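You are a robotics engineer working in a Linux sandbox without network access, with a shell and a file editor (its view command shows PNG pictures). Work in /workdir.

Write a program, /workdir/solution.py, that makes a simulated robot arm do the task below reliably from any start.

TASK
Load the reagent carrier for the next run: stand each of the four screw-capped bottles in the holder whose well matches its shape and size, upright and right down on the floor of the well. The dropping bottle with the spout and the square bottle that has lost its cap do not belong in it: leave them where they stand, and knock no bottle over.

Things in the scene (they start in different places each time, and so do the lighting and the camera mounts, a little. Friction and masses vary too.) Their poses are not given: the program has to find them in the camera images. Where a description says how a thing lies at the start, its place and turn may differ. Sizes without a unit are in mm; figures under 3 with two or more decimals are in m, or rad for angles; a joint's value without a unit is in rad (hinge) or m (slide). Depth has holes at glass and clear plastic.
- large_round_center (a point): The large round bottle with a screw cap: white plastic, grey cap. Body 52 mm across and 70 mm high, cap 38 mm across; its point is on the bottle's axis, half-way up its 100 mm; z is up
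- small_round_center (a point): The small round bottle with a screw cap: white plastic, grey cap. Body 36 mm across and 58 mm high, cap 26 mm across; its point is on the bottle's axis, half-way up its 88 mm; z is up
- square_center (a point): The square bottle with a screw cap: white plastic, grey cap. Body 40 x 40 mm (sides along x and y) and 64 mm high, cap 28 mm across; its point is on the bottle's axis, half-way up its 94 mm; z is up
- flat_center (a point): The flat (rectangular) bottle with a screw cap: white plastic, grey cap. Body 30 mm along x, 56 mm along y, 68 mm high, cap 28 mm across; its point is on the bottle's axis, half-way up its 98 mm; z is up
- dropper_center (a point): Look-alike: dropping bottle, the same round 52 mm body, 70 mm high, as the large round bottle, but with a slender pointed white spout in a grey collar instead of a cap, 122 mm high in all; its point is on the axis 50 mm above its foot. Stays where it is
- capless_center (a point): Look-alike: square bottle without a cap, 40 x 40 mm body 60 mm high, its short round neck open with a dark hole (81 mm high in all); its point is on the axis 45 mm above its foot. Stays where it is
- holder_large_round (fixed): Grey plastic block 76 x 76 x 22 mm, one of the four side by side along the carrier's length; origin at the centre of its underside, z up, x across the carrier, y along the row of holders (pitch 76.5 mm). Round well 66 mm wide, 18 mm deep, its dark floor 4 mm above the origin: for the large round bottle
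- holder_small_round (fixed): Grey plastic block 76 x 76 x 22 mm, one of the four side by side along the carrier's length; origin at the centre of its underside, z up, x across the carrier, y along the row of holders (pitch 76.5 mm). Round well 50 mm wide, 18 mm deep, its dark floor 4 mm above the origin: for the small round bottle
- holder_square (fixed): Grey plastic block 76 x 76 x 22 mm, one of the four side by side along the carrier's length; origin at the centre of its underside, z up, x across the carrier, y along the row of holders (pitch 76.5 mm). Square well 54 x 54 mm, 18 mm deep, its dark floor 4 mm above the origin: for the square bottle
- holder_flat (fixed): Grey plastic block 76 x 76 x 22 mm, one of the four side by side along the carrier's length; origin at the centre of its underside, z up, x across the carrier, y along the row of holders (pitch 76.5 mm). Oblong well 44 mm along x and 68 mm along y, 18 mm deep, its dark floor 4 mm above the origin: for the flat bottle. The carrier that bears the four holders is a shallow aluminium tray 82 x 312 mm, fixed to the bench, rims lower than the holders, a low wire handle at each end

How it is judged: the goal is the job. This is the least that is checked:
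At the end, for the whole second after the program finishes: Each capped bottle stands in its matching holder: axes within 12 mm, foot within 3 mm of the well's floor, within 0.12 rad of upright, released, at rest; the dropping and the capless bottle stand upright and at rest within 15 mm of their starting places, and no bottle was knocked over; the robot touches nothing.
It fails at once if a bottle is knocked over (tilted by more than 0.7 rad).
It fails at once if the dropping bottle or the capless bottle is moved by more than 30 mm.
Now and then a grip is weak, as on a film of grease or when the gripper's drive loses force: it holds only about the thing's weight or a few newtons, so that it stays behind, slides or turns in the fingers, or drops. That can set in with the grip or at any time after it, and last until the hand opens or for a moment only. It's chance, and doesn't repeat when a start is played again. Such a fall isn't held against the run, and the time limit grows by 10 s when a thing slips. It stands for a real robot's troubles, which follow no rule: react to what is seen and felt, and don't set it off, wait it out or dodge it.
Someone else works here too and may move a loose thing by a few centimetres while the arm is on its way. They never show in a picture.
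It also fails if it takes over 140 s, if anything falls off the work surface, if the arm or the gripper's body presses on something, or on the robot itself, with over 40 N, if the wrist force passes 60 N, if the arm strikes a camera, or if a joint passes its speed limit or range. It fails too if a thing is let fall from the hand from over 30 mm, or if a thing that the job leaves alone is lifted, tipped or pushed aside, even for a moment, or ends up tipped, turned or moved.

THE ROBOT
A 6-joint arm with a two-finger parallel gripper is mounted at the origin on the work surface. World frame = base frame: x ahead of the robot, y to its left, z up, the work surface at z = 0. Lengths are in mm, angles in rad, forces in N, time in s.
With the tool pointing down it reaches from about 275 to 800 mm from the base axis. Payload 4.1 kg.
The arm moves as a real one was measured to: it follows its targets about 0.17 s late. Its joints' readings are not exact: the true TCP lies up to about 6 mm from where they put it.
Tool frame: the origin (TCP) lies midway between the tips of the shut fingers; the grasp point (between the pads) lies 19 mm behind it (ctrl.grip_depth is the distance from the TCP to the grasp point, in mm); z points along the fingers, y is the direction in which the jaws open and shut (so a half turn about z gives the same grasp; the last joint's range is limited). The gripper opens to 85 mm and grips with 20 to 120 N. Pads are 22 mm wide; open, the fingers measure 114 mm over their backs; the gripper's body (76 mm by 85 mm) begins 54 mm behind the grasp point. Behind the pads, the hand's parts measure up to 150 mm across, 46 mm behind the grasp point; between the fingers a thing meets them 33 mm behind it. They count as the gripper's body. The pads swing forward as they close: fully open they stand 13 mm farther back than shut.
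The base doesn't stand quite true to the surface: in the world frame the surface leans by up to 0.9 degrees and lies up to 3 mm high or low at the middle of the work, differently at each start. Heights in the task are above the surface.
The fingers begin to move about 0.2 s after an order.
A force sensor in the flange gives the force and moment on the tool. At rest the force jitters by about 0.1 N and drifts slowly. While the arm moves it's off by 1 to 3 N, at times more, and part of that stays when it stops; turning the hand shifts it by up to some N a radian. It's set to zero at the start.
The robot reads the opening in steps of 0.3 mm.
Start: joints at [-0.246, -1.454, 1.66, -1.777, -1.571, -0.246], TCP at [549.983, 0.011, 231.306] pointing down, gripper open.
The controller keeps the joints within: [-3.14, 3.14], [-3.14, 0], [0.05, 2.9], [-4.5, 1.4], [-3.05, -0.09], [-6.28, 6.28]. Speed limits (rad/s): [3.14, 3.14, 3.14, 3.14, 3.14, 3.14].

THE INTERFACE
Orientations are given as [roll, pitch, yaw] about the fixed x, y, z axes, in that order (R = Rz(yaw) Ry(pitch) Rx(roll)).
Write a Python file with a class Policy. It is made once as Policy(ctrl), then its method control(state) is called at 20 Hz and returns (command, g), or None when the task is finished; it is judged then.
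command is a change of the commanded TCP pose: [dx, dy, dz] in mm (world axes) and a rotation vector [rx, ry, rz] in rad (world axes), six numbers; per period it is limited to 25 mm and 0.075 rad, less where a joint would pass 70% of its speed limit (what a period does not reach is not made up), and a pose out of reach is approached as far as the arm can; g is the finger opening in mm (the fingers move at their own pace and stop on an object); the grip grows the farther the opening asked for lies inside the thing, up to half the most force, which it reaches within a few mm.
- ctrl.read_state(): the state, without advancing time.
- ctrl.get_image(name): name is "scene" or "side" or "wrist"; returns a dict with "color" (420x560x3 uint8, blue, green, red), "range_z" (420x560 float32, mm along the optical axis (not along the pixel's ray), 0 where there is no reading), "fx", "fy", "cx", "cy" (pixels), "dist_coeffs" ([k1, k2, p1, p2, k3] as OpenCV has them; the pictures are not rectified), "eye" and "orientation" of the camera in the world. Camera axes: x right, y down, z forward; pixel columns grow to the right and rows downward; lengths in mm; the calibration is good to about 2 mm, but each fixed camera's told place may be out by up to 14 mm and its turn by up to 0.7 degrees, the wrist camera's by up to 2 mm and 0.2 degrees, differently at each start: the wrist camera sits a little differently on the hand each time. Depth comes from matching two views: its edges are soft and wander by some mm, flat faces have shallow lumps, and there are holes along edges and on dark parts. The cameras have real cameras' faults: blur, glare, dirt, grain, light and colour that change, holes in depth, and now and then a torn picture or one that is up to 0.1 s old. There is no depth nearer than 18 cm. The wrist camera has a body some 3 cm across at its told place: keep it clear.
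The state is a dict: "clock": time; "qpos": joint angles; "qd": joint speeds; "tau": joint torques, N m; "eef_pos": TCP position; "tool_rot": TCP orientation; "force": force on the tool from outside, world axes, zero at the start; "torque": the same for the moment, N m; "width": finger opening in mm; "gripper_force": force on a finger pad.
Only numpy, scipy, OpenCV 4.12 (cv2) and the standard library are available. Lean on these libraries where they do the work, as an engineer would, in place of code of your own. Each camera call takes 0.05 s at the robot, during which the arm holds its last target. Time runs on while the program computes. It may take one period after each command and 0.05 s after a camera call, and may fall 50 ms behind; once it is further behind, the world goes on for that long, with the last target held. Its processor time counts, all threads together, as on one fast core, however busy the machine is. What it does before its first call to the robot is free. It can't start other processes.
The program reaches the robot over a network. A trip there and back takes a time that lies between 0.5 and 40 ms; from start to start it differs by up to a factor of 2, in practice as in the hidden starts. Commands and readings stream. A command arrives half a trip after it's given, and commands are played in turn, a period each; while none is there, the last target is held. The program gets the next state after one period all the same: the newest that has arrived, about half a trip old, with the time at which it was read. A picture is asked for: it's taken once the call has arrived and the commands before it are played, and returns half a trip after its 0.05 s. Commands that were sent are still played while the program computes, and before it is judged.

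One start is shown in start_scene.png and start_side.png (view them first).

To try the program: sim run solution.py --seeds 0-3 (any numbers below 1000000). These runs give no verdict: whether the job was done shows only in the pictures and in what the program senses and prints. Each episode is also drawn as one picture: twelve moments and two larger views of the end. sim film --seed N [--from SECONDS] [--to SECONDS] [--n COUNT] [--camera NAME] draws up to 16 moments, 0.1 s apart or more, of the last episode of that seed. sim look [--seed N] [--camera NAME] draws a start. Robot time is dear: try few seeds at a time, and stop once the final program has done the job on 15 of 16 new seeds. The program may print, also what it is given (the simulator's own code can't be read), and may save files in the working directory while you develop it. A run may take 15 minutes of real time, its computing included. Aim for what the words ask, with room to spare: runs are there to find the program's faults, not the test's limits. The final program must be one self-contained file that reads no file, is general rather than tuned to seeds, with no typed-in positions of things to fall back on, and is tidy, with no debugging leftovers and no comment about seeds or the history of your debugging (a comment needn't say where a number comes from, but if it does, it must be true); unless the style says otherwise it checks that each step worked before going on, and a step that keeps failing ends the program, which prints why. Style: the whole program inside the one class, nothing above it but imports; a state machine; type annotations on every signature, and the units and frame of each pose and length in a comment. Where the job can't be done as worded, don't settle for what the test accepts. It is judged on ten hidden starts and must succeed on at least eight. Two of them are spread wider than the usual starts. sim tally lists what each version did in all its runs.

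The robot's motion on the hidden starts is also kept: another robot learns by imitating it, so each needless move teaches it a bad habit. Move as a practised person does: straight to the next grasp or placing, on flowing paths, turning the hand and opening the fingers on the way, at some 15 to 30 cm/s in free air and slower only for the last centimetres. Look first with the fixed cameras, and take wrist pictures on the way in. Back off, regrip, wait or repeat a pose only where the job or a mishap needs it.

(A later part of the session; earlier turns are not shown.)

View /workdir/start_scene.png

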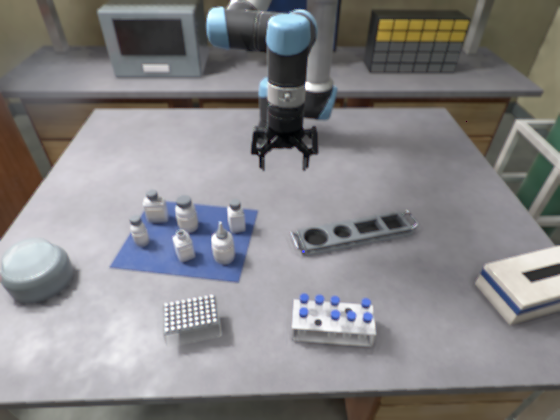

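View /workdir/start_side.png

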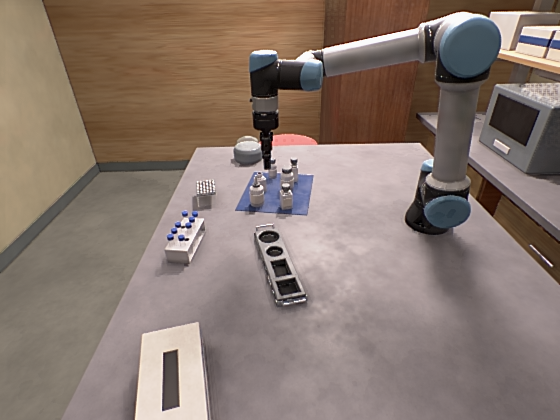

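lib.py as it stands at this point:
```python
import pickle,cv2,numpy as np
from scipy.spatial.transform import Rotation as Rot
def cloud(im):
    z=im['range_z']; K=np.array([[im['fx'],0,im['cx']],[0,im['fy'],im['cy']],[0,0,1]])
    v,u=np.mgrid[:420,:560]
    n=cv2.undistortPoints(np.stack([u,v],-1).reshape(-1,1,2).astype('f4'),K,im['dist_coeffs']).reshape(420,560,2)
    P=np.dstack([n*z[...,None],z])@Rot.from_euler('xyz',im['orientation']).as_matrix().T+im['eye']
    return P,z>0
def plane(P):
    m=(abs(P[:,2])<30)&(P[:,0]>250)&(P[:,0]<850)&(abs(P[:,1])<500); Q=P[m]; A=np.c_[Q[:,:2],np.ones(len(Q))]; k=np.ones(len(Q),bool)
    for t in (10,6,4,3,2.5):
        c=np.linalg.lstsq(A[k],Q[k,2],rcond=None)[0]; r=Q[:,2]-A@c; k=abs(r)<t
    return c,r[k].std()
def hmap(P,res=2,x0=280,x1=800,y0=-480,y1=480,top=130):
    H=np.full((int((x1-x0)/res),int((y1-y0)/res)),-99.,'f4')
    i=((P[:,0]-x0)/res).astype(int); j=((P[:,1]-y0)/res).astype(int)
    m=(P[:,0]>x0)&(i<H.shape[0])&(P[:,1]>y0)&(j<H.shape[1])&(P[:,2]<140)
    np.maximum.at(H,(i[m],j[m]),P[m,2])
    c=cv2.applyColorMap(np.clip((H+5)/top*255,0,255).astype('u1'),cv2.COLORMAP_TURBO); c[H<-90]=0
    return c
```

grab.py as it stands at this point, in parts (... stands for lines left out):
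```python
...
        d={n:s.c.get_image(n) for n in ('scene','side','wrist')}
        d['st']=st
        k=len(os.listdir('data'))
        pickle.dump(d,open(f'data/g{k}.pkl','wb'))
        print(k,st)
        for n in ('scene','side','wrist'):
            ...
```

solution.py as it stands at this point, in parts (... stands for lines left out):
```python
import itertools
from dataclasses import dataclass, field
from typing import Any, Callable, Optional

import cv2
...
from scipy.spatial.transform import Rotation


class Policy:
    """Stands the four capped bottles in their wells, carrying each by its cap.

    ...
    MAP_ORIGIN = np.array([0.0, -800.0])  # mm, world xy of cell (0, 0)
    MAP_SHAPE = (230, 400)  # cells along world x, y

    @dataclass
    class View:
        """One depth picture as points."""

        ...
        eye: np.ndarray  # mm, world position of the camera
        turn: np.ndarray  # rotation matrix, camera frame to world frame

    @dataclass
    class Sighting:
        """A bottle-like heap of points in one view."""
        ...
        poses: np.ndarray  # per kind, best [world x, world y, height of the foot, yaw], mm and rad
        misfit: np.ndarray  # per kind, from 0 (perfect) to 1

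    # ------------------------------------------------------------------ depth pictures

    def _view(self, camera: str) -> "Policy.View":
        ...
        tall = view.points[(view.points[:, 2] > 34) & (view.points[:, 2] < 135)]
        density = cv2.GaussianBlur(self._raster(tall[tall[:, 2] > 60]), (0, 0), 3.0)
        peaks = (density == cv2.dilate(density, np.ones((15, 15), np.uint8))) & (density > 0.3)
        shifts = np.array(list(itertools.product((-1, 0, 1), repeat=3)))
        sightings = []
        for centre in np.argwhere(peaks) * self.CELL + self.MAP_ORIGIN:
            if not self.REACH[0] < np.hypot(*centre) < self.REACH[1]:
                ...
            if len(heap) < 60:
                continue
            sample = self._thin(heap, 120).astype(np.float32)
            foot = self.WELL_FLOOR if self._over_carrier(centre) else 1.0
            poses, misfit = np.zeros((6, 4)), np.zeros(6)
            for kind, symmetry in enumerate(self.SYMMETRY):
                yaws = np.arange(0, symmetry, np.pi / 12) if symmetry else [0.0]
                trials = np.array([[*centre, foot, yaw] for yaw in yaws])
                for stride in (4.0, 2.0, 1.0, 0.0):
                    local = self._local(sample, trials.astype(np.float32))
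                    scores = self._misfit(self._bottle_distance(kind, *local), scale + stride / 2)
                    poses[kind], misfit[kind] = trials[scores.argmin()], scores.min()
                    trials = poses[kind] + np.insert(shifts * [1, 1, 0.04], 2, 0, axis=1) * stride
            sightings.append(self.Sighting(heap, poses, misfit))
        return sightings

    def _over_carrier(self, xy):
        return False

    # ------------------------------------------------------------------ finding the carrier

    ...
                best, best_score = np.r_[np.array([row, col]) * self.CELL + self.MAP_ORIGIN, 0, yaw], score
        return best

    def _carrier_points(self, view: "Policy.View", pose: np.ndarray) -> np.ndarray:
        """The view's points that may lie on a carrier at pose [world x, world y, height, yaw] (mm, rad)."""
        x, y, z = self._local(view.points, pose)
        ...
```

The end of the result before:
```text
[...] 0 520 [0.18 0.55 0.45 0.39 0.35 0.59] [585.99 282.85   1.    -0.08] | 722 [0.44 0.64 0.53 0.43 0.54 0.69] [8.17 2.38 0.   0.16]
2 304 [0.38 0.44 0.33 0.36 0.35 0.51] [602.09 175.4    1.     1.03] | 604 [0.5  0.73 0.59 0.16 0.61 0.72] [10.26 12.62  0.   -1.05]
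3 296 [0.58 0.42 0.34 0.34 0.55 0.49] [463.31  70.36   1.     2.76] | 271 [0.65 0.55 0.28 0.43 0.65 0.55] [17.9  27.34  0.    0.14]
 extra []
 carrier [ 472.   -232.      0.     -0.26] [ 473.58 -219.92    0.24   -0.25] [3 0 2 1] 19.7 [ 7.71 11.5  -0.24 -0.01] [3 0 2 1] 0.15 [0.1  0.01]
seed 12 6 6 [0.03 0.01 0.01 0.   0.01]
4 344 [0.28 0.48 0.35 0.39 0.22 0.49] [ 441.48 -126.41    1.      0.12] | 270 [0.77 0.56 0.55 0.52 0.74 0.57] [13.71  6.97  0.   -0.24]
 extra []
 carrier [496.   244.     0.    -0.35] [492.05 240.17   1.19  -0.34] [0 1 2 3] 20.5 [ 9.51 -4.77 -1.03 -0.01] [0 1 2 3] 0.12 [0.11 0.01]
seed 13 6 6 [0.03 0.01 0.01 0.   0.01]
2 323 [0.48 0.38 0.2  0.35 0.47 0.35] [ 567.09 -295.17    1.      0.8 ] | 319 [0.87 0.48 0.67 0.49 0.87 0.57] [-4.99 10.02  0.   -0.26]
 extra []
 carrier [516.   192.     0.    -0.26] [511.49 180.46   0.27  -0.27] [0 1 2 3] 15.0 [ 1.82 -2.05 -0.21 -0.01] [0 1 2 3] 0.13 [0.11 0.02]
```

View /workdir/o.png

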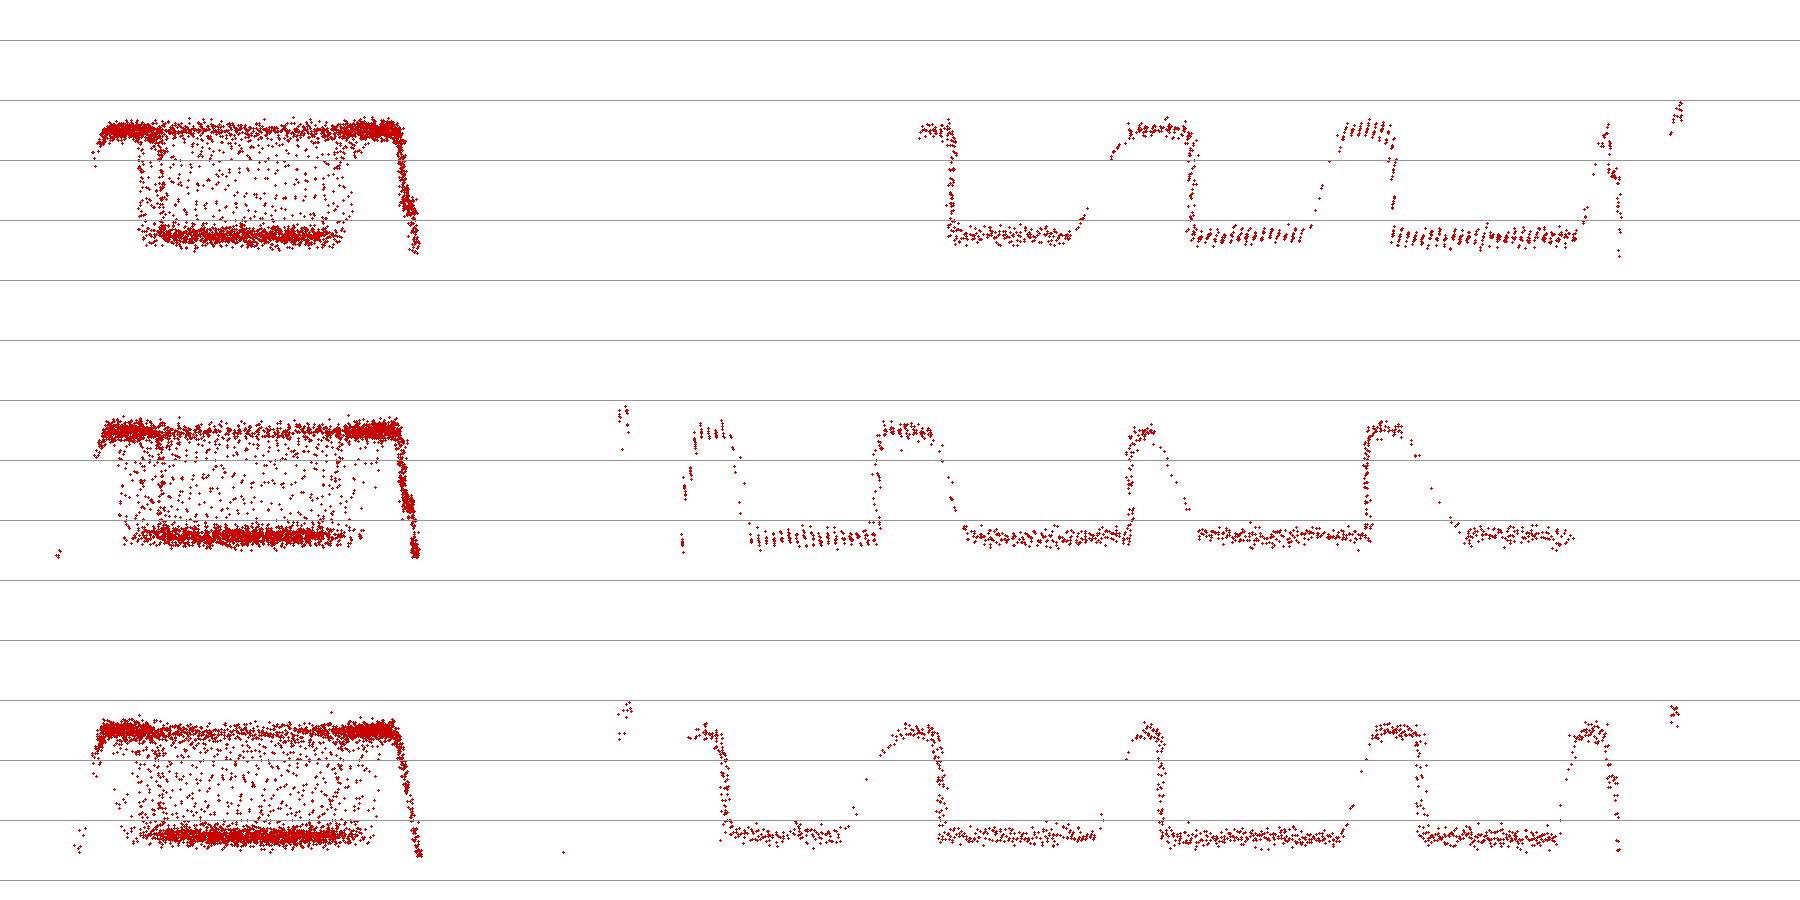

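```bash
cd /workdir; cat > build1.py <<'EOF'
s=open('solution.py').read()
s=s.replace("from typing import","from enum import Enum, auto\nfrom typing import")
s=s.replace('''    @dataclass
    class View:''','''    PERIOD = 0.05  # s
    SPEED = 270.0  # mm/s, empty hand
    CARRY_SPEED = 230.0  # mm/s
    ACCELERATION = 900.0  # mm/s^2
    TURN_SPEED = 1.25  # rad/s
    SAFE_HEIGHT = 137.0  # mm, height at which the TCP clears every bottle
    LOW_CARRY = 47.0  # mm, height of a carried foot: it clears the carrier even after sliding in the fingers
    GRIP_DEPTH = 20.0  # mm, TCP below the top of the cap
    SQUEEZE = 2.0  # mm, opening asked for inside the cap
    CONTACT = 7.0  # N, rise of the upward force that counts as a touch
    AGREEMENT = 3.5  # mm, two pictures this close confirm each other
    MAX_TRIES = 5

    class State(Enum):
        SURVEY = auto()
        APPROACH = auto()
        GRIP = auto()
        CARRY = auto()
        RELEASE = auto()
        INSPECT = auto()
        DONE = auto()

    @dataclass
    class Bottle:
        """What is known of one bottle."""

        xy: np.ndarray  # mm, world, centre of the cap
        yaw: float  # rad, world
        tops: list[float] = field(default_factory=list)  # mm, world z of the cap's top in the wrist pictures
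        lean: np.ndarray = field(default_factory=lambda: np.zeros(2))  # world xy of its unit axis
        seated: bool = False
        tries: int = 0

    @dataclass
    class View:''')
a=s.index("    # ------------------------------------------------------------------ depth pictures")
s=s[:a]+'''    def __init__(self, ctrl: Any) -> None:
        self.ctrl = ctrl
        self.handlers = {self.State.SURVEY: self._survey, self.State.APPROACH: self._approach,
                         self.State.GRIP: self._grip, self.State.CARRY: self._carry,
                         self.State.RELEASE: self._release, self.State.INSPECT: self._inspect}
        self.state = self.State.SURVEY
        self.since = 0.0  # s, clock when the state began
        self.misses = 0  # pictures in this state that did not settle the question
        self.reading: dict[str, Any] = {}
        self.lifts: list[float] = []  # N, recent upward forces on the tool

        self.rays: dict[str, np.ndarray] = {}  # per camera, ray of each pixel, camera frame, z = 1
        self.tcp_in_camera = np.zeros(3)  # mm, wrist camera frame
        self.jaw_normal = np.zeros(3)  # the tool's x axis, wrist camera frame
        self.overview = "scene"  # the fixed camera that saw everything
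        self.overview_error = np.zeros(2)  # mm, world xy to add to what that camera sees
        self.bench = np.zeros(3)  # world z of the bench (mm) = bench @ [x, y, 1]
        self.clutter = np.zeros(self.MAP_SHAPE)  # mm, map of the distance to other things on the bench
        self.bottles: list[Policy.Bottle] = []  # indexed by kind
        self.carrier = np.zeros(4)  # [world x, world y, height, yaw], mm and rad
        self.order = np.arange(4)  # kind of well in each holder
        self.order_misfit = np.zeros((4, 4))  # holder by kind, summed over the pictures
        self.floors: list[np.ndarray] = []  # mm, world z of each holder's floor in the wrist pictures

        self.kind = 0  # the bottle in work
        self.unchecked: Optional[int] = None  # the bottle just released, until a picture shows it
        self.held = np.zeros(4)  # its foot from the TCP [x, y, z, yaw]: world axes at hand yaw 0, mm and rad
        self.grip_width = 0.0  # mm
        self.pose = np.zeros(4)  # commanded pose
        self.opening = 85.0  # mm, commanded
        self.speed = 0.0  # mm/s, commanded along the path
        self.path = np.zeros((1, 4))  # poses 1 mm apart
        self.times = np.zeros(1)  # s, when each is reached
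        self.elapsed = 0.0  # s along the path
        self.goal = np.zeros(4)  # pose at which the path should end, by the latest picture
        self.shift = np.zeros(4)  # mm and rad, world: the part of that correction made so far
        self.looks: list[float] = []  # mm of path left at which a wrist picture is due

    def control(self, state: dict[str, Any]) -> Optional[tuple[np.ndarray, float]]:
        """One period: the change of the commanded pose (mm, rad, world) and the opening (mm)."""
        if not self.reading:
            self.pose = np.r_[state["eef_pos"], state["tool_rot"][2]]
        self.reading = state
        self.lifts = self.lifts[-11:] + [float(state["force"][2])]
        before = self.pose.copy()
        following = self.handlers[self.state]()
        if following is self.State.DONE:
            return None
        if following is not None:
            self.state, self.since, self.misses = following, state["clock"], 0
        change = self.pose - before
        return np.r_[change[:3], 0.0, 0.0, change[3]], self.opening

    # ------------------------------------------------------------------ states
    # Each returns the state to enter, or None to go on.

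    def _survey(self) -> Optional["Policy.State"]:
        """Finds everything with a fixed camera, then sharpens that with the wrist camera."""
        self.overview = ("scene", "scene", "side")[self.misses % 3]
        if not self._read_layout(self._view(self.overview)):
            self.misses += 1
            return self._stop("the carrier and the six bottles were not found") if self.misses > 8 else None
        view = self._view("wrist")
        self.bench = view.bench
        self.tcp_in_camera = view.turn.T @ (self.pose[:3] - view.eye)
        self.jaw_normal = view.turn.T @ [np.cos(self.pose[3]), np.sin(self.pose[3]), 0]
        rough = [self.carrier[:2].copy()] + [bottle.xy for bottle in self.bottles]
        self._see_carrier(view)
        self._see_bottles(view, steady=True)
        sharp = [self.carrier[:2]] * bool(self.floors) + [bottle.xy for bottle in self.bottles if bottle.tops]
        if sharp:
            errors = [min((xy - old for old in rough), key=np.linalg.norm) for xy in sharp]
            self.overview_error = np.median(errors, axis=0)
        for bottle in self.bottles:
            if not bottle.tops:
                bottle.xy = bottle.xy + self.overview_error
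        return self._next_bottle()

    def _approach(self) -> Optional["Policy.State"]:
        """Flies the open hand over the bottle and down round its cap, aiming by wrist pictures."""
        if self._remaining() < 45 and self._touching():
            return self._start_inspect("the fingers met something on the way down")
        if self.unchecked is not None and self._height() > self.CAP_TOP[self.unchecked] + 36:
            view = self._view("wrist")
            self._see_carrier(view)
            self._see_bottles(view, steady=True)
            self.unchecked = None
        if self.unchecked is None:
            self.opening = 2 * self.CAP_RADIUS[self.kind] + 30
        if self.looks and self._remaining() <= self.looks[0]:
            last = len(self.looks) == 1
            seen = self.kind in self._see_bottles(self._view("wrist"), steady=last)
            if self.bottles[self.kind].seated:
                return self._next_bottle()
            goal = self._grasp_pose(self.goal[3])
            change, self.goal = np.linalg.norm((goal - self.goal)[:3]), goal
            if change > 12:
                return self._start_approach()
            if last and not (seen and change < self.AGREEMENT):
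                return self._hesitate("the bottle was not seen clearly")
            self.looks.pop(0)
        return self.State.GRIP if self._follow() else None

    def _grip(self) -> Optional["Policy.State"]:
        """Closes on the cap; meanwhile the fixed camera checks that the other bottles are where they were."""
        cap = 2 * self.CAP_RADIUS[self.kind]
        waited = self.reading["clock"] - self.since
        self.opening = cap - self.SQUEEZE
        if waited > 0.1 and not self.misses:
            self._watch_bottles(self._view(self.overview))
            self.misses = 1
        if self.reading["gripper_force"] > 5 and abs(self.reading["width"] - cap) < 3:
            self.grip_width = self.reading["width"]
            bottle = self.bottles[self.kind]
            self.held = np.array([0, 0, self.GRIP_DEPTH - self.CAP_TOP[self.kind], bottle.yaw - self.pose[3]])
            return self._start_carry()
        return self._start_inspect("the fingers did not take hold of the cap") if waited > 1.5 else None

    def _carry(self) -> Optional["Policy.State"]:
        """Lifts the bottle a little, takes it round the others and lowers it into its well."""
        bottle = self.bottles[self.kind]
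        if self.reading["gripper_force"] < 1 and self.reading["width"] < self.grip_width - 0.5:
            return self._start_inspect("the bottle slipped from the fingers")
        bottle.xy, bottle.tops = self.reading["eef_pos"][:2].copy(), []
        if self._remaining() < 45 and self._touching():
            early = self.reading["eef_pos"][2] - self.goal[2]
            self.pose[2] = self.reading["eef_pos"][2] + 0.5
            if early < 15:
                return self.State.RELEASE
            bottle.tries += 1
            if bottle.tries > self.MAX_TRIES:
                return self._stop(f"the {self.NAMES[self.kind]} bottle does not go into its well")
            return self._start_carry()
        if self.looks and self._remaining() <= self.looks[0]:
            view = self._view("wrist")
            seen = self._see_carrier(view)
            self._see_held(view)
            goal = self._place_pose(self.goal[3])
            change, self.goal = np.linalg.norm((goal - self.goal)[:3]), goal
            if change > 30:
                return self._start_carry()
            if len(self.looks) == 1 and not (seen and change < self.AGREEMENT):
                return self._hesitate("the well was not seen clearly")
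            self.looks.pop(0)
        return self.State.RELEASE if self._follow() else None

    def _release(self) -> Optional["Policy.State"]:
        """Opens the fingers; the bottle is checked from the way up."""
        cap = 2 * self.CAP_RADIUS[self.kind]
        self.opening = cap + 22
        if self.reading["width"] > cap + 3:
            bottle = self.bottles[self.kind]
            bottle.xy, bottle.seated = self._well(self.kind), True
            self.unchecked = self.kind
            return self._next_bottle()
        return self._stop("the fingers did not open") if self.reading["clock"] - self.since > 3 else None

    def _inspect(self) -> Optional["Policy.State"]:
        """Rises clear of the bottle in work and looks at how it stands."""
        if not self._follow():
            return None
        view = self._view("wrist")
        self._see_carrier(view)
        if self.kind in self._see_bottles(view, steady=True):
            self.unchecked = None
            return self._next_bottle()
        self.misses += 1
        return self._stop(f"the {self.NAMES[self.kind]} bottle is not standing") if self.misses > 6 else None

    # ------------------------------------------------------------------ changes of state

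    def _stop(self, reason: str) -> "Policy.State":
        print(f"Giving up: {reason}.")
        return self.State.DONE

    def _hesitate(self, reason: str) -> Optional["Policy.State"]:
        """Holds the descent for another picture, still moving over to the latest aim."""
        self.misses += 1
        if self.misses <= 6:
            self._follow(advance=False)
            return None
        return self._stop(reason) if self.state is self.State.CARRY else self._start_inspect(reason)

    def _next_bottle(self) -> "Policy.State":
        """Goes for the next bottle, or checks the last one and finishes."""
        waiting = [kind for kind in range(4) if not self.bottles[kind].seated]
        if waiting:
            self.kind = min(itertools.permutations(waiting), key=self._sequence_cost)[0]
            return self._start_approach()
        if self.unchecked is not None:
            return self._start_inspect()
        print("All four bottles stand in their wells.")
        return self.State.DONE

    def _start_approach(self) -> "Policy.State":
        goal = self._grasp_pose(self._choose_yaws(self.bottles[self.kind]))
        here = self.pose[:3]
        distance = np.linalg.norm(goal[:2] - here[:2])
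        rounding = float(np.clip(distance / 3, 8, 40))
        cruise = self._bench_z(goal[:2]) + self.SAFE_HEIGHT + rounding
        corners = [here, np.r_[goal[:2], cruise], goal[:3]]
        if self._height(self.pose) < self.SAFE_HEIGHT:
            corners.insert(1, np.r_[here[:2], cruise])
        self._plan(np.array(corners), goal[3], rounding, self.SPEED, landing=45.0)
        self.looks = [170.0, 46.0] if self._remaining() > 190 else [46.0]
        return self.State.APPROACH

    def _start_carry(self) -> "Policy.State":
        goal = self._place_pose(self._choose_place_yaw(self.pose[3], self.held[3])[0])
        route, foot = self._route(self.pose[:2], goal[:2])
        cruise = np.c_[route, self._bench_z(route) + foot - self.held[2]]
        self.speed = 0.0
        self._plan(np.vstack([self.pose[:3], cruise, goal[:3]]), goal[3], 20.0, self.CARRY_SPEED, landing=18.0)
        descent = cruise[-1, 2] - goal[2]
        self.looks = [descent + 60, descent - 8] if self._remaining() > 2 * descent + 80 else [descent - 8]
        return self.State.CARRY

    def _start_inspect(self, mishap: str = "") -> "Policy.State":
        bottle = self.bottles[self.kind]
        if mishap:
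            print(f"{self.NAMES[self.kind]} bottle: {mishap}")
            bottle.tries += 1
            if bottle.tries > self.MAX_TRIES:
                return self._stop(f"{mishap}, time and again")
            self.opening = 2 * self.CAP_RADIUS[self.kind] + 30
            self.pose[2] = max(self.pose[2], self.reading["eef_pos"][2])
        top = max(self.pose[2], self._bench_z(bottle.xy) + self.SAFE_HEIGHT + 25)
        self.speed = 0.0
        self._plan(np.array([self.pose[:3], np.r_[self.pose[:2], top], np.r_[bottle.xy, top + 8]]),
                   self.pose[3], 15.0, self.SPEED, landing=100.0)
        return self.State.INSPECT

    # ------------------------------------------------------------------ choosing poses and routes

    def _bench_z(self, xy: np.ndarray) -> Any:
        """World z (mm) of the bench at world xy (mm)."""
        return xy @ self.bench[:2] + self.bench[2]

    def _height(self, position: Optional[np.ndarray] = None) -> float:
        """Height (mm) of a world position (mm), by default of the measured TCP."""
        position = self.reading["eef_pos"] if position is None else position
        return position[2] - self._bench_z(position[:2])

    def _touching(self) -> bool:
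        return self.lifts[-1] - np.median(self.lifts) > self.CONTACT

    @staticmethod
    def _turned(xy: np.ndarray, yaw: float) -> np.ndarray:
        """A vector (mm) turned by yaw (rad) about z."""
        return Rotation.from_euler("z", yaw).as_matrix()[:2, :2] @ xy

    @staticmethod
    def _wrap(angle: Any, period: float) -> Any:
        """The equivalent angle nearest to 0 (rad); 0 if the period is 0, where all angles are alike."""
        return (angle + period / 2) % period - period / 2 if period else 0 * angle

    def _holder(self, slot: int) -> np.ndarray:
        """World xy (mm) of a holder's centre."""
        return self.carrier[:2] + self._turned(np.array([0, (slot - 1.5) * self.PITCH]), self.carrier[3])

    def _well(self, kind: int) -> np.ndarray:
        """World xy (mm) of the well for a kind of bottle."""
        return self._holder(list(self.order).index(kind))

    def _grasp_pose(self, yaw: float) -> np.ndarray:
        """The pose that has the cap of the bottle in work between the pads; yaw in rad, world."""
        bottle = self.bottles[self.kind]
        top = np.median(bottle.tops[-3:]) if bottle.tops else self._bench_z(bottle.xy) + self.CAP_TOP[self.kind]
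        return np.r_[bottle.xy - bottle.lean * self.GRIP_DEPTH / 2, top - self.GRIP_DEPTH, yaw]

    def _place_pose(self, yaw: float) -> np.ndarray:
        """The pose near the hand yaw given (rad, world) that stands the held bottle in its well."""
        yaw += self._wrap(self.carrier[3] - self.held[3] - yaw, self.SYMMETRY[self.kind])
        well = self._well(self.kind)
        floor = self._bench_z(well) + self.WELL_FLOOR
        if self.floors:
            floor = np.median(self.floors[-3:], axis=0)[list(self.order).index(self.kind)]
        return np.r_[well - self._turned(self.held[:2], yaw), floor - self.held[2] + 0.3, yaw]

    def _crowding(self, xy: np.ndarray, height: float, opening: float, yaws: np.ndarray) -> np.ndarray:
        """Cost, like rad of turning, of fingers close to other bottles; TCP at world xy and height (mm)."""
        cost = np.zeros(len(yaws))
        for kind, other in enumerate(self.bottles):
            if kind != self.kind:
                rise = self.TOP[kind] + self.WELL_FLOOR * other.seated - height
                half = opening / 2 + np.interp(rise, [20, 45], [15, 33])  # the linkage bulges above the pads
                poses = np.c_[np.tile(np.r_[xy, 0], (len(yaws), 1)), yaws]
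                x, y, _ = self._local(np.r_[other.xy, 0][None], poses)
                gap = self._outline(x, y, (18, half, 0))[:, 0] - self.CAP_RADIUS[kind]
                cost += (np.maximum(18 - gap, 0) / 6) ** 2
        return cost

    def _choose_place_yaw(self, yaw: float, twist: float) -> tuple[float, float]:
        """Hand yaw at the well and its cost, from the yaw at the grasp and the bottle's yaw in the hand (rad)."""
        period = self.SYMMETRY[self.kind]
        turns = np.arange(-12, 13) * np.pi / 18
        if period:
            turns = self._wrap(self.carrier[3] - twist - yaw, period) + period * np.arange(-2, 3)
        height = self.WELL_FLOOR + self.CAP_TOP[self.kind] - self.GRIP_DEPTH
        cost = np.abs(turns) + 3 * np.maximum(np.abs(yaw + turns) - 1.7, 0)
        cost += self._crowding(self._well(self.kind), height, 2 * self.CAP_RADIUS[self.kind] + 22, yaw + turns)
        return yaw + turns[cost.argmin()], cost.min()

    def _choose_yaws(self, bottle: "Policy.Bottle") -> float:
        """Hand yaw (rad, world) for a grasp: room for the fingers at both ends, with the least turning."""
        turns = np.arange(-12, 13) * np.pi / 18
        yaws = self.pose[3] + turns
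        cost = 0.9 * np.abs(turns) + 3 * np.maximum(np.abs(yaws) - 1.7, 0)
        cost += self._crowding(bottle.xy, self.CAP_TOP[self.kind] - self.GRIP_DEPTH,
                               2 * self.CAP_RADIUS[self.kind] + 30, yaws)
        cost += [self._choose_place_yaw(yaw, bottle.yaw - yaw)[1] for yaw in yaws]
        if np.linalg.norm(bottle.lean) > 0.1:  # jaws that close along the lean set the bottle upright
            cost += 30 * np.abs(np.cos(yaws) * bottle.lean[0] + np.sin(yaws) * bottle.lean[1])
        return yaws[cost.argmin()]

    def _sequence_cost(self, sequence: tuple[int, ...]) -> float:
        """Estimated travel (mm) to load the bottles in this order, detours included."""
        places = np.array([bottle.xy for bottle in self.bottles])
        hand, cost = self.pose[:2], 0.0
        for kind in sequence:
            start, well = places[kind].copy(), self._well(kind)
            line = np.linspace(start, well, 25)
            gaps = np.linalg.norm(line[:, None] - places, axis=2).min(0) - self.SWEEP - self.SWEEP[kind]
            cost += np.linalg.norm(start - hand) + 2 * np.maximum(20 - np.delete(gaps, kind), 0).sum()
            hand = places[kind] = well
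        return cost

    def _route(self, start: np.ndarray, end: np.ndarray) -> tuple[np.ndarray, float]:
        """A smooth way for the held bottle (world xy, mm) and the height of its foot (mm) on it.

        Round the other bottles and low where there is room, as a bottle that slips then lands on
        its foot; straight over the top of them where there is none.
        """
        span = np.linalg.norm(end - start)
        if span < 20:
            return np.array([start, end]), self.LOW_CARRY
        along = (end - start) / span
        bends = np.array(list(itertools.product((-160, -80, 0, 80, 160), (0, -30, 30, -60, 60, -100, 100, -150,
                                                                            150, -210, 210, -280, 280))))
        bends = bends @ np.array([along, [-along[1], along[0]]])
        t = np.linspace(0, 1, 41)[:, None]
        line = start + t * (end - start)
        first, second = 3 * t * (1 - t) ** 2 * bends[:, None], 3 * t * t * (1 - t) * bends[:, None]
        curves = (line + first[:, None] + second[None]).reshape(-1, len(t), 2).astype(np.float32)

        cells = self.MAP_ORIGIN + self.CELL * np.moveaxis(np.indices(self.MAP_SHAPE), 0, -1)
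        gap = self.clutter - 10
        for kind, other in enumerate(self.bottles):
            if kind != self.kind:
                gap = np.minimum(gap, np.hypot(*np.moveaxis(cells - other.xy, -1, 0)) - self.SWEEP[kind])
        gap = gap - self.SWEEP[self.kind]
        wanted = np.full(self.MAP_SHAPE, 24.0)
        for place in (start, end):  # the ends may be tighter than the rest
            away = np.hypot(*np.moveaxis(cells - place, -1, 0))
            wanted = np.minimum(wanted, gap[self._cells(place)] - 3 + 0.15 * away)
        reach = np.hypot(cells[..., 0], cells[..., 1])
        squeeze = np.maximum.reduce([wanted - gap, self.REACH[0] + 15 - reach, reach - self.REACH[1], 0 * gap])
        toll = 1 + 0.5 * squeeze + 0.5 * self._over_carrier(cells.reshape(-1, 2), 15).reshape(self.MAP_SHAPE)

        index = self._cells(curves)
        steps = np.diff(curves, axis=1)
        heading = np.arctan2(steps[..., 1], steps[..., 0])
        cost = (np.hypot(steps[..., 0], steps[..., 1]) * toll[index][:, 1:]).sum(1)
        cost += 300 * (self._wrap(np.diff(heading, axis=1), 2 * np.pi) ** 2).sum(1)
        cost[squeeze[index].max(1) > 8] = np.inf
        if cost.min() < 1.5 * span + 350:
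            return curves[cost.argmin()].astype(float), self.LOW_CARRY
        return line, self.SAFE_HEIGHT + 10

    # ------------------------------------------------------------------ moving

    def _plan(self, corners: np.ndarray, yaw: float, rounding: float, speed: float, landing: float) -> None:
        """Lays a path through corners (world, mm), rounded over `rounding` mm, that ends at yaw (rad, world).

        The hand turns while it travels sideways. Speed is the top speed, landing that at the end (mm/s).
        """
        def resample(points: np.ndarray) -> np.ndarray:
            run = np.r_[0, np.cumsum(np.linalg.norm(np.diff(points, axis=0), axis=1))]
            marks = np.linspace(0, run[-1], max(int(run[-1]), 4) + 1)
            return np.stack([np.interp(marks, run, axis) for axis in points.T], axis=1)

        width = int(rounding) | 1
        points = np.pad(resample(corners), ((width, width), (0, 0)), mode="reflect", reflect_type="odd")
        for _ in range(2):
            points = ndimage.uniform_filter1d(points, width, axis=0)
        points = resample(points[width:-width])
        steps = np.diff(points, axis=0)
        lengths = np.linalg.norm(steps, axis=1) + 1e-6
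        sideways = np.r_[0, np.cumsum(np.linalg.norm(steps[:, :2], axis=1) + 1e-3)]
        share = sideways / sideways[-1]
        yaws = self.pose[3] + (yaw - self.pose[3]) * (share + share * share * (3 - 2 * share)) / 2

        curvature = np.linalg.norm(np.gradient(np.gradient(points, axis=0), axis=0), axis=1) / lengths.mean() ** 2
        left = lengths.sum() - np.r_[0, np.cumsum(lengths)]
        limit = np.minimum.reduce([np.full(len(points), speed), np.sqrt(1.5 * self.ACCELERATION / (curvature + 1e-6)),
                                   self.TURN_SPEED * lengths.mean() / (np.abs(np.gradient(yaws)) + 1e-9),
                                   landing + 3.0 * left + np.maximum(left - 30, 0) * 3.0])
        limit[0] = min(limit[0], max(self.speed, 20.0))
        gain = 2 * self.ACCELERATION * (left[0] - left)  # squared speed gained from the start
        square = np.minimum(np.minimum.accumulate(limit ** 2 - gain) + gain,
                            np.minimum.accumulate((limit ** 2 + gain)[::-1])[::-1] - gain)
        speeds = np.sqrt(square)
        self.times = np.r_[0, np.cumsum(2 * lengths / (speeds[1:] + speeds[:-1]))]
        self.path = np.c_[points, yaws]
        self.goal, self.shift, self.elapsed = self.path[-1].copy(), np.zeros(4), 0.0

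    def _remaining(self) -> float:
        """Path left to command (mm)."""
        return float(np.interp(self.elapsed, self.times, np.arange(len(self.times))[::-1]))

    def _follow(self, advance: bool = True) -> bool:
        """Commands the next pose of the path, easing in the latest correction; True at the end."""
        self.elapsed += self.PERIOD * advance
        error = self.goal - self.path[-1] - self.shift
        most = np.array([3.0, 3.0, 3.0, 0.01])
        self.shift += np.clip(0.6 * error, -most, most)
        pose = np.array([np.interp(self.elapsed, self.times, axis) for axis in self.path.T]) + self.shift
        self.speed = np.linalg.norm((pose - self.pose)[:3]) / self.PERIOD
        self.pose = pose
        return self.elapsed >= self.times[-1] and bool(np.all(np.abs(error) < 0.2 * most))

'''+s[a:]
s=s.replace('''        shifts = np.array(list(itertools.product((-1, 0, 1), repeat=3)))
''','''        coarse = list(itertools.product(range(-12, 13, 4), repeat=2))
        fine = np.array(list(itertools.product((-1, 0, 1), (-1, 0, 1), (0,), (-0.04, 0, 0.04))))
''')
s=s.replace("self._over_carrier(centre) else","self._over_carrier(centre[None], 0)[0] else")
s=s.replace("[[*centre, foot, yaw] for yaw in yaws]","[[centre[0] + dx, centre[1] + dy, foot, yaw] for yaw in yaws for dx, dy in coarse]")
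s=s.replace("(4.0, 2.0, 1.0, 0.0)","(2.0, 1.5, 1.0, 0.0)").replace("np.insert(shifts * [1, 1, 0.04], 2, 0, axis=1) * stride","fine * stride")
s=s.replace('''    def _over_carrier(self, xy):
        return False
''','''    def _fit_bottle(self, kind: int, points: np.ndarray, guess: np.ndarray,
                    unit: np.ndarray) -> tuple[np.ndarray, float]:
        """Fits [world x, world y, height of the cap's top (mm), yaw, lean to world x, to y (rad)], and the misfit."""
        sample = self._thin(points, 400)

        def distance(fit: np.ndarray) -> np.ndarray:
            turn = Rotation.from_rotvec([-fit[5], fit[4], 0]) * Rotation.from_rotvec([0, 0, fit[3]])
            x, y, z = ((sample - fit[:3]) @ turn.as_matrix()).T
            return self._bottle_distance(kind, x, y, z + self.CAP_TOP[kind])

        best = self._refine(distance, guess, unit)
        return best, float(self._misfit(distance(best), 2.0))

    def _read_layout(self, view: "Policy.View") -> bool:
        """Takes the carrier, the bottles and the clutter from a fixed camera; False if some are missing."""
        self.carrier = self._search_carrier(view)
        for _ in range(2):
            points = self._carrier_points(view, self.carrier)
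            if len(points) < 200:
                return False
            self.order_misfit = 0.3 * self._well_misfit(points, self.carrier, 3.0)
            self.order = linear_sum_assignment(self.order_misfit)[1]
            self.carrier, misfit = self._fit_carrier(points, self.carrier)
        sightings = self._sight_bottles(view, 3.0)
        if misfit > 0.5 or len(sightings) < 6:
            return False
        table = np.array([sighting.misfit for sighting in sightings]).T
        kinds, picks = linear_sum_assignment(table)
        if table[kinds, picks].max() > 0.5:
            return False
        poses = np.array([sightings[pick].poses[kind] for kind, pick in zip(kinds, picks)])
        self.bottles = [self.Bottle(pose[:2], pose[3]) for pose in poses]
        tall = view.points[view.points[:, 2] > 38]
        tall = tall[np.linalg.norm(tall[:, None, :2] - poses[:, :2], axis=2).min(1) > 60]
        taken = cv2.boxFilter(self._raster(tall), -1, (3, 3), normalize=False) >= 6
        self.clutter = cv2.distanceTransform((~taken).astype(np.uint8), cv2.DIST_L2, 5) * self.CELL
        return True

    def _see_bottles(self, view: "Policy.View", steady: bool) -> set[int]:
        """Updates the bottles from a wrist view and returns the kinds that were measured.

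        A picture may be a little old, so from a hand that is not steady only the bottle in work and
        those not yet seen from close by are taken.
        """
        measured = set()
        for sighting in self._sight_bottles(view, 2.0):
            kind, runner_up = sighting.misfit.argsort()[:2]
            distances = [np.linalg.norm(bottle.xy - sighting.poses[kind, :2]) for bottle in self.bottles]
            known = int(np.argmin(distances))
            clear = sighting.misfit[kind] < 0.3 and sighting.misfit[runner_up] > sighting.misfit[kind] + 0.12
            if not clear:  # partly hidden or leaning: it can only be the bottle expected there
                kind = known
                if distances[known] > 60:
                    continue
            elif kind != known and distances[known] < 35 and not self.bottles[known].tops:
                self.bottles[kind], self.bottles[known] = self.bottles[known], self.bottles[kind]
            bottle = self.bottles[kind]
            if bottle.tops and not steady and kind != self.kind:
                continue
            guess = np.r_[sighting.poses[kind] + [0, 0, self.CAP_TOP[kind], 0], 0, 0]
            fit, misfit = self._fit_bottle(kind, sighting.points, guess, np.array([4, 4, 4, 0.2, 0.02, 0.02]))
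            if misfit > 0.3 or np.sum(sighting.points[:, 2] > fit[2] - 5) < 15:
                continue
            bottle.xy, bottle.yaw, bottle.lean = fit[:2], fit[3], fit[4:]
            bottle.tops.append(fit[2] + view.bench @ [*fit[:2], 1])
            if kind < 4 and steady:
                foot = fit[2] - self.CAP_TOP[kind] - self.WELL_FLOOR - self.carrier[2]
                bottle.seated = bool(np.linalg.norm(bottle.xy - self._well(kind)) < 11 and foot < 3.5
                                     and np.linalg.norm(bottle.lean) < 0.1)
            measured.add(kind)
        return measured

    def _watch_bottles(self, view: "Policy.View") -> None:
        """Takes over from a fixed camera's view the new place of any other bottle that has been moved."""
        for sighting in self._sight_bottles(view, 3.0):
            distances = [np.linalg.norm(pose[:2] + self.overview_error - bottle.xy)
                         for pose, bottle in zip(sighting.poses, self.bottles)]
            kind = int(np.argmin(distances))
            bottle = self.bottles[kind]
            if kind != self.kind and not bottle.seated and 14 < distances[kind] < 70 and sighting.misfit[kind] < 0.35:
                bottle.xy, bottle.yaw = sighting.poses[kind, :2] + self.overview_error, sighting.poses[kind, 3]

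    def _see_held(self, view: "Policy.View") -> None:
        """Updates how the held bottle sits in the hand from the part of its wall that a wrist view shows."""
        tcp, normal = view.eye + view.turn @ self.tcp_in_camera, view.turn @ self.jaw_normal
        yaw = np.arctan2(normal[1], normal[0])
        top = tcp[2] - view.bench @ [*tcp[:2], 1] + self.GRIP_DEPTH
        heights = view.points[:, 2] - top + self.CAP_TOP[self.kind]
        near = np.linalg.norm(view.points[:, :2] - tcp[:2], axis=1) < self.SWEEP[self.kind] + 12
        points = view.points[near & (heights > 8) & (heights < self.BODY_TOP[self.kind])]
        if len(points) < 40:
            return
        guess = np.r_[tcp[:2], top, yaw + self.held[3], 0, 0]
        fit, misfit = self._fit_bottle(self.kind, points, guess, np.array([0.7, 0.7, 0.01, 0.1, 0.01, 0.01]))
        if misfit < 0.3:
            self.held[:2] = self._turned(fit[:2] - fit[4:] * (self.CAP_TOP[self.kind] - 20) - tcp[:2], -yaw)
            self.held[3] = fit[3] - yaw
''')
a=s.index("    def _carrier_points(")
s=s[:a]+'''    def _over_carrier(self, xy: np.ndarray, margin: float) -> np.ndarray:
        """Which world positions (mm) lie over the holders, or within margin (mm) of them."""
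        x, y, _ = self._local(np.c_[xy, np.zeros(len(xy))], self.carrier)
        return self._outline(x, y, (38, 153, 0)) < margin

    def _carrier_points(self, view: "Policy.View", pose: np.ndarray) -> np.ndarray:
        """The view's points that may lie on a carrier at pose [world x, world y, height, yaw] (mm, rad)."""
        x, y, z = self._local(view.points, pose)
        points = view.points[(np.abs(x) < 55) & (np.abs(y) < 160) & (z < 31)]
        for bottle, sweep in zip(self.bottles, self.SWEEP):
            if bottle.seated:
                points = points[np.linalg.norm(points[:, :2] - bottle.xy, axis=1) > sweep + 3]
        return self._thin(points, 1200)

    def _well_misfit(self, points: np.ndarray, pose: np.ndarray, scale: float) -> np.ndarray:
        """Summed misfit of the points of each holder (rows) to each kind of well (columns)."""
        local = self._local(points, pose)
        losses = [self._misfit(self._carrier_distance(np.full(4, kind), *local)[:, None], scale) for kind in range(4)]
        return np.array([np.bincount(self._slot(local[1]), loss, 4) for loss in losses]).T

    def _fit_carrier(self, points: np.ndarray, guess: np.ndarray) -> tuple[np.ndarray, float]:
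        """Fits the carrier's [world x, world y, height, yaw] (mm, rad), and the misfit."""
        def distance(pose: np.ndarray) -> np.ndarray:
            return self._carrier_distance(self.order, *self._local(points, pose))

        best = self._refine(distance, guess, np.array([3, 3, 3, 0.02]))
        return best, float(self._misfit(distance(best), 2.0))

    def _see_carrier(self, view: "Policy.View") -> bool:
        """Updates the carrier and the order of its wells from a wrist view; False if it shows too little."""
        pose = self.carrier
        for _ in range(2):
            points = self._carrier_points(view, pose)
            if len(points) < 150:
                return False
            pose, misfit = self._fit_carrier(points, pose)
        if misfit > 0.3:
            return False
        self.carrier = pose
        self.order_misfit += self._well_misfit(points, pose, 2.0)
        self.order = linear_sum_assignment(self.order_misfit)[1]
        holders = np.array([[*self._holder(slot), 1] for slot in range(4)])
        self.floors.append(holders @ view.bench + pose[2] + self.WELL_FLOOR)
        return True
'''
open('solution.py','w').write(s)
EOF
python3 build1.py
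cat > mkdbg.py <<'EOF'
s=open('solution.py').read().replace('class Policy:','class Base:',1)
s+='''

import pickle, os, time
np.set_printoptions(suppress=True,precision=2,linewidth=170)
class Rec:
    def __init__(s,c,o): s.c=c; s.o=o
    def get_image(s,n):
        im=s.c.get_image(n); s.o.ims.append((s.o.reading['clock'],n,im)); return im
class Policy(Base):
    def __init__(s,ctrl):
        s.ims=[]; s.log=[]; s.txt=[]; super().__init__(Rec(ctrl,s)); s.f=f'runs/r{len(os.listdir("runs")):03d}'; open(s.f+'.txt','w').close(); print(s.f)
    def say(s,*a):
        open(s.f+'.txt','a').write(' '.join(map(str,(round(s.reading['clock'],2),)+a))+'\\n')
    def _fit_bottle(s,k,p,g,u):
        r=super()._fit_bottle(k,p,g,u)
        if k==s.kind or k==s.unchecked or r[1]>.3: s.say('   fit',k,len(p),r[0],round(r[1],2),'tops',np.array(s.bottles[k].tops[-3:]), ('welloff',r[0][:2]-s._well(k)) if k<4 and s.bottles[k].seated else '')
        return r
    def _see_held(s,v):
        h=s.held.copy(); super()._see_held(v); s.say('   held',h,s.held)
    def _see_carrier(s,v):
        r=super()._see_carrier(v); s.say('   carrier',r,s.carrier,s.order,s.floors[-1:]); return r
    def _watch_bottles(s,v):
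        a=np.array([b.xy for b in s.bottles]); super()._watch_bottles(v); b=np.array([b.xy for b in s.bottles])
        if abs(a-b).max()>0: s.say('   WATCH',(b-a).ravel())
    def _hesitate(s,r):
        s.say('   HESITATE',r); return super()._hesitate(r)
    def _route(s,a,b):
        r=super()._route(a,b); s.say('   route',r[1],round(np.linalg.norm(b-a)),round(np.linalg.norm(np.diff(r[0],axis=0),axis=1).sum())); return r
    def control(s,st):
        t=time.process_time(); since=s.since; r=super().control(st); t=time.process_time()-t
        s.log.append((st,s.pose.copy(),s.opening,s.state.name,s.kind,t,np.array([b.xy for b in s.bottles])))
        pickle.dump(s.log[-1],open(s.f+'.txt'.replace('txt','log').replace('.log','.log'),'ab')) if False else None
        if s.since!=since or len(s.log)==1: s.say(s.state.name,s.kind,s.goal,'w',round(st['width'],1),'gf',round(st['gripper_force'],1),'F',st['force'])
        with open('logs/'+s.f[5:]+'.pkl','ab') as f:
            pickle.dump((s.log[-1],s.ims),f); s.ims=[]
        return r
'''
open('dbg.py','w').write('\n'.join(l for l in s.split('\n') if 'if False else None' not in l))
EOF
mkdir -p runs logs
cat > t2.py <<'E'
from lib import *
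import time
from solution import Policy
np.set_printoptions(suppress=True,precision=2,linewidth=170)
class C:
    def get_image(s,n): return s.d[n]
ims=[]
for k in range(14):
    c=C(); c.d=pickle.load(open(f'data/g{k}.pkl','rb')); p=Policy(c); t=time.time(); p.control(c.d['st']); t=time.time()-t
    im=np.full((330,480,3),255,'u1'); px=lambda xy:(int(240+xy[1]/2),int((xy[0]-250)/2))
    for ij in np.argwhere(p.clutter==0): cv2.circle(im,px(ij*4+p.MAP_ORIGIN),1,(99,99,99))
    for kd,b in enumerate(p.bottles): cv2.circle(im,px(b.xy),int(p.SWEEP[kd]/2),(0,0,0) if b.tops else (0,160,0)); cv2.putText(im,str(kd),px(b.xy+[10,-10]),0,.5,(0,0,0))
    for kd in range(4): cv2.circle(im,px(p._well(kd)),17,(200,0,0)); cv2.putText(im,str(kd),px(p._well(kd)+[10,-10]),0,.5,(200,0,0))
    o=[]
    for i in range(4):
        p.pose=p.goal.copy(); T=p.times[-1]; b=p.bottles[p.kind]; p.held=np.array([0,0,20-p.CAP_TOP[p.kind],b.yaw-p.pose[3]]); y0=p.pose[3]
        t1=time.time(); p._start_carry(); t1=time.time()-t1
        col=[(0,0,255),(0,140,255),(0,180,0),(255,0,255)][i]
        for q in p.path[::6]: cv2.circle(im,px(q),1 if p.path[:,2].max()<170 else 2,col)
        o.append((p.kind,round(T,1),round(p.times[-1],1),round(y0,1),round(p.goal[3],1),round(t1,2)))
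        p.pose=p.goal.copy(); b.xy=p._well(p.kind); b.seated=True; p.speed=0
        if i<3:p._next_bottle()
    print(k,round(t,2),p.overview_error,np.array(o).ravel()); ims.append(im)
cv2.imwrite('o.png',np.vstack([np.hstack(ims[i*4:i*4+4]) for i in range(3)]))
E
OMP_NUM_THREADS=1 python3 t2.py
```

View /workdir/o.png

```text
0 0.26 [ 4.01 -0.67] [ 0.    1.    2.9   0.    0.    0.02  2.    3.    2.9   0.   -0.6   0.02  1.    3.3   3.2  -0.6  -0.6   0.02  3.    3.    2.7  -0.6   0.8   0.02]
1 0.23 [-5.24  2.81] [ 2.    1.8   3.9  -0.   -0.2   0.01  3.    3.1   3.   -0.2   0.6   0.01  0.    3.3   3.2   0.6   0.6   0.01  1.    3.4   3.3   0.7   0.7   0.01]
2 0.24 [  6.61 -10.98] [ 3.    1.1   2.   -0.   -1.1   0.01  1.    2.1   1.9  -1.1  -1.1   0.01  2.    2.4   3.2  -1.1  -0.4   0.01  0.    3.4   3.5  -0.4  -0.4   0.01]
3 0.25 [0.19 7.1 ] [0.   1.8  4.   0.   0.   0.01 1.   2.9  2.8  0.5  0.5  0.01 3.   2.7  2.5  0.5  1.5  0.01 2.   3.1  3.   1.5  0.7  0.01]
4 0.25 [-0.9   0.69] [ 2.    1.2   2.9  -0.   -0.3   0.02  1.    3.6   3.7  -0.3  -0.3   0.01  0.    2.6   2.1  -0.3  -0.3   0.01  3.    2.4   2.9  -0.3  -1.6   0.01]
5 0.25 [8.97 0.07] [ 3.    1.4   2.9  -0.    1.3   0.01  2.    3.2   3.3   1.3   1.5   0.01  1.    2.9   2.7   1.5   1.5   0.01  0.    3.1   2.9   1.5   1.5   0.01]
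6 0.25 [ 7.23 -8.7 ] [2.   1.5  3.4  0.   0.3  0.02 0.   3.4  3.5  0.3  0.3  0.02 1.   2.2  1.6  0.3  0.3  0.02 3.   2.1  2.5  0.3  1.3  0.02]
7 0.25 [-12.98   2.15] [ 1.    2.    3.8  -0.   -0.    0.02  2.    3.    3.3  -0.    0.2   0.01  3.    2.3   2.2   0.2  -1.1   0.01  0.    2.8   4.   -1.1  -1.1   0.01]
8 0.24 [ 9.43 -6.83] [ 1.    2.    4.1   0.    0.    0.01  3.    2.6   2.4   0.   -0.6   0.01  2.    2.8   2.5  -0.6  -0.1   0.01  0.    2.    1.7  -0.3  -0.3   0.01]
9 0.25 [-3.72  1.16] [ 1.    1.6   3.2  -0.   -0.    0.02  3.    2.4   2.1  -0.    0.6   0.01  2.    2.9   3.    0.6   0.2   0.01  0.    2.2   3.3   0.    0.    0.01]
10 0.26 [-4.94 -9.93] [ 3.    1.7   3.8  -0.   -1.4   0.02  1.    3.6   3.8  -1.4  -1.4   0.01  0.    2.8   2.6  -1.4  -1.4   0.01  2.    2.2   1.9  -1.4  -1.1   0.01]
11 0.25 [10.57  8.64] [ 3.    1.6   3.8   0.   -1.5   0.02  0.    3.5   3.8  -1.5  -1.5   0.02  2.    2.4   2.2  -1.5  -1.4   0.02  1.    2.6   2.3  -1.4  -1.4   0.02]
12 0.24 [ 9.14 -4.2 ] [ 2.    1.2   2.5  -0.   -0.8   0.02  1.    3.2   3.1  -0.8  -0.8   0.02  0.    2.1   1.8  -0.9  -0.9   0.02  3.    2.6   4.2  -0.9  -0.9   0.02]
13 0.25 [ 1.64 -0.06] [ 1.    1.1   2.   -0.   -0.    0.01  0.    2.1   1.7  -0.3  -0.3   0.01  3.    2.2   3.1  -0.3  -1.7   0.01  2.    3.4   3.4  -1.7  -1.4   0.01]
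```

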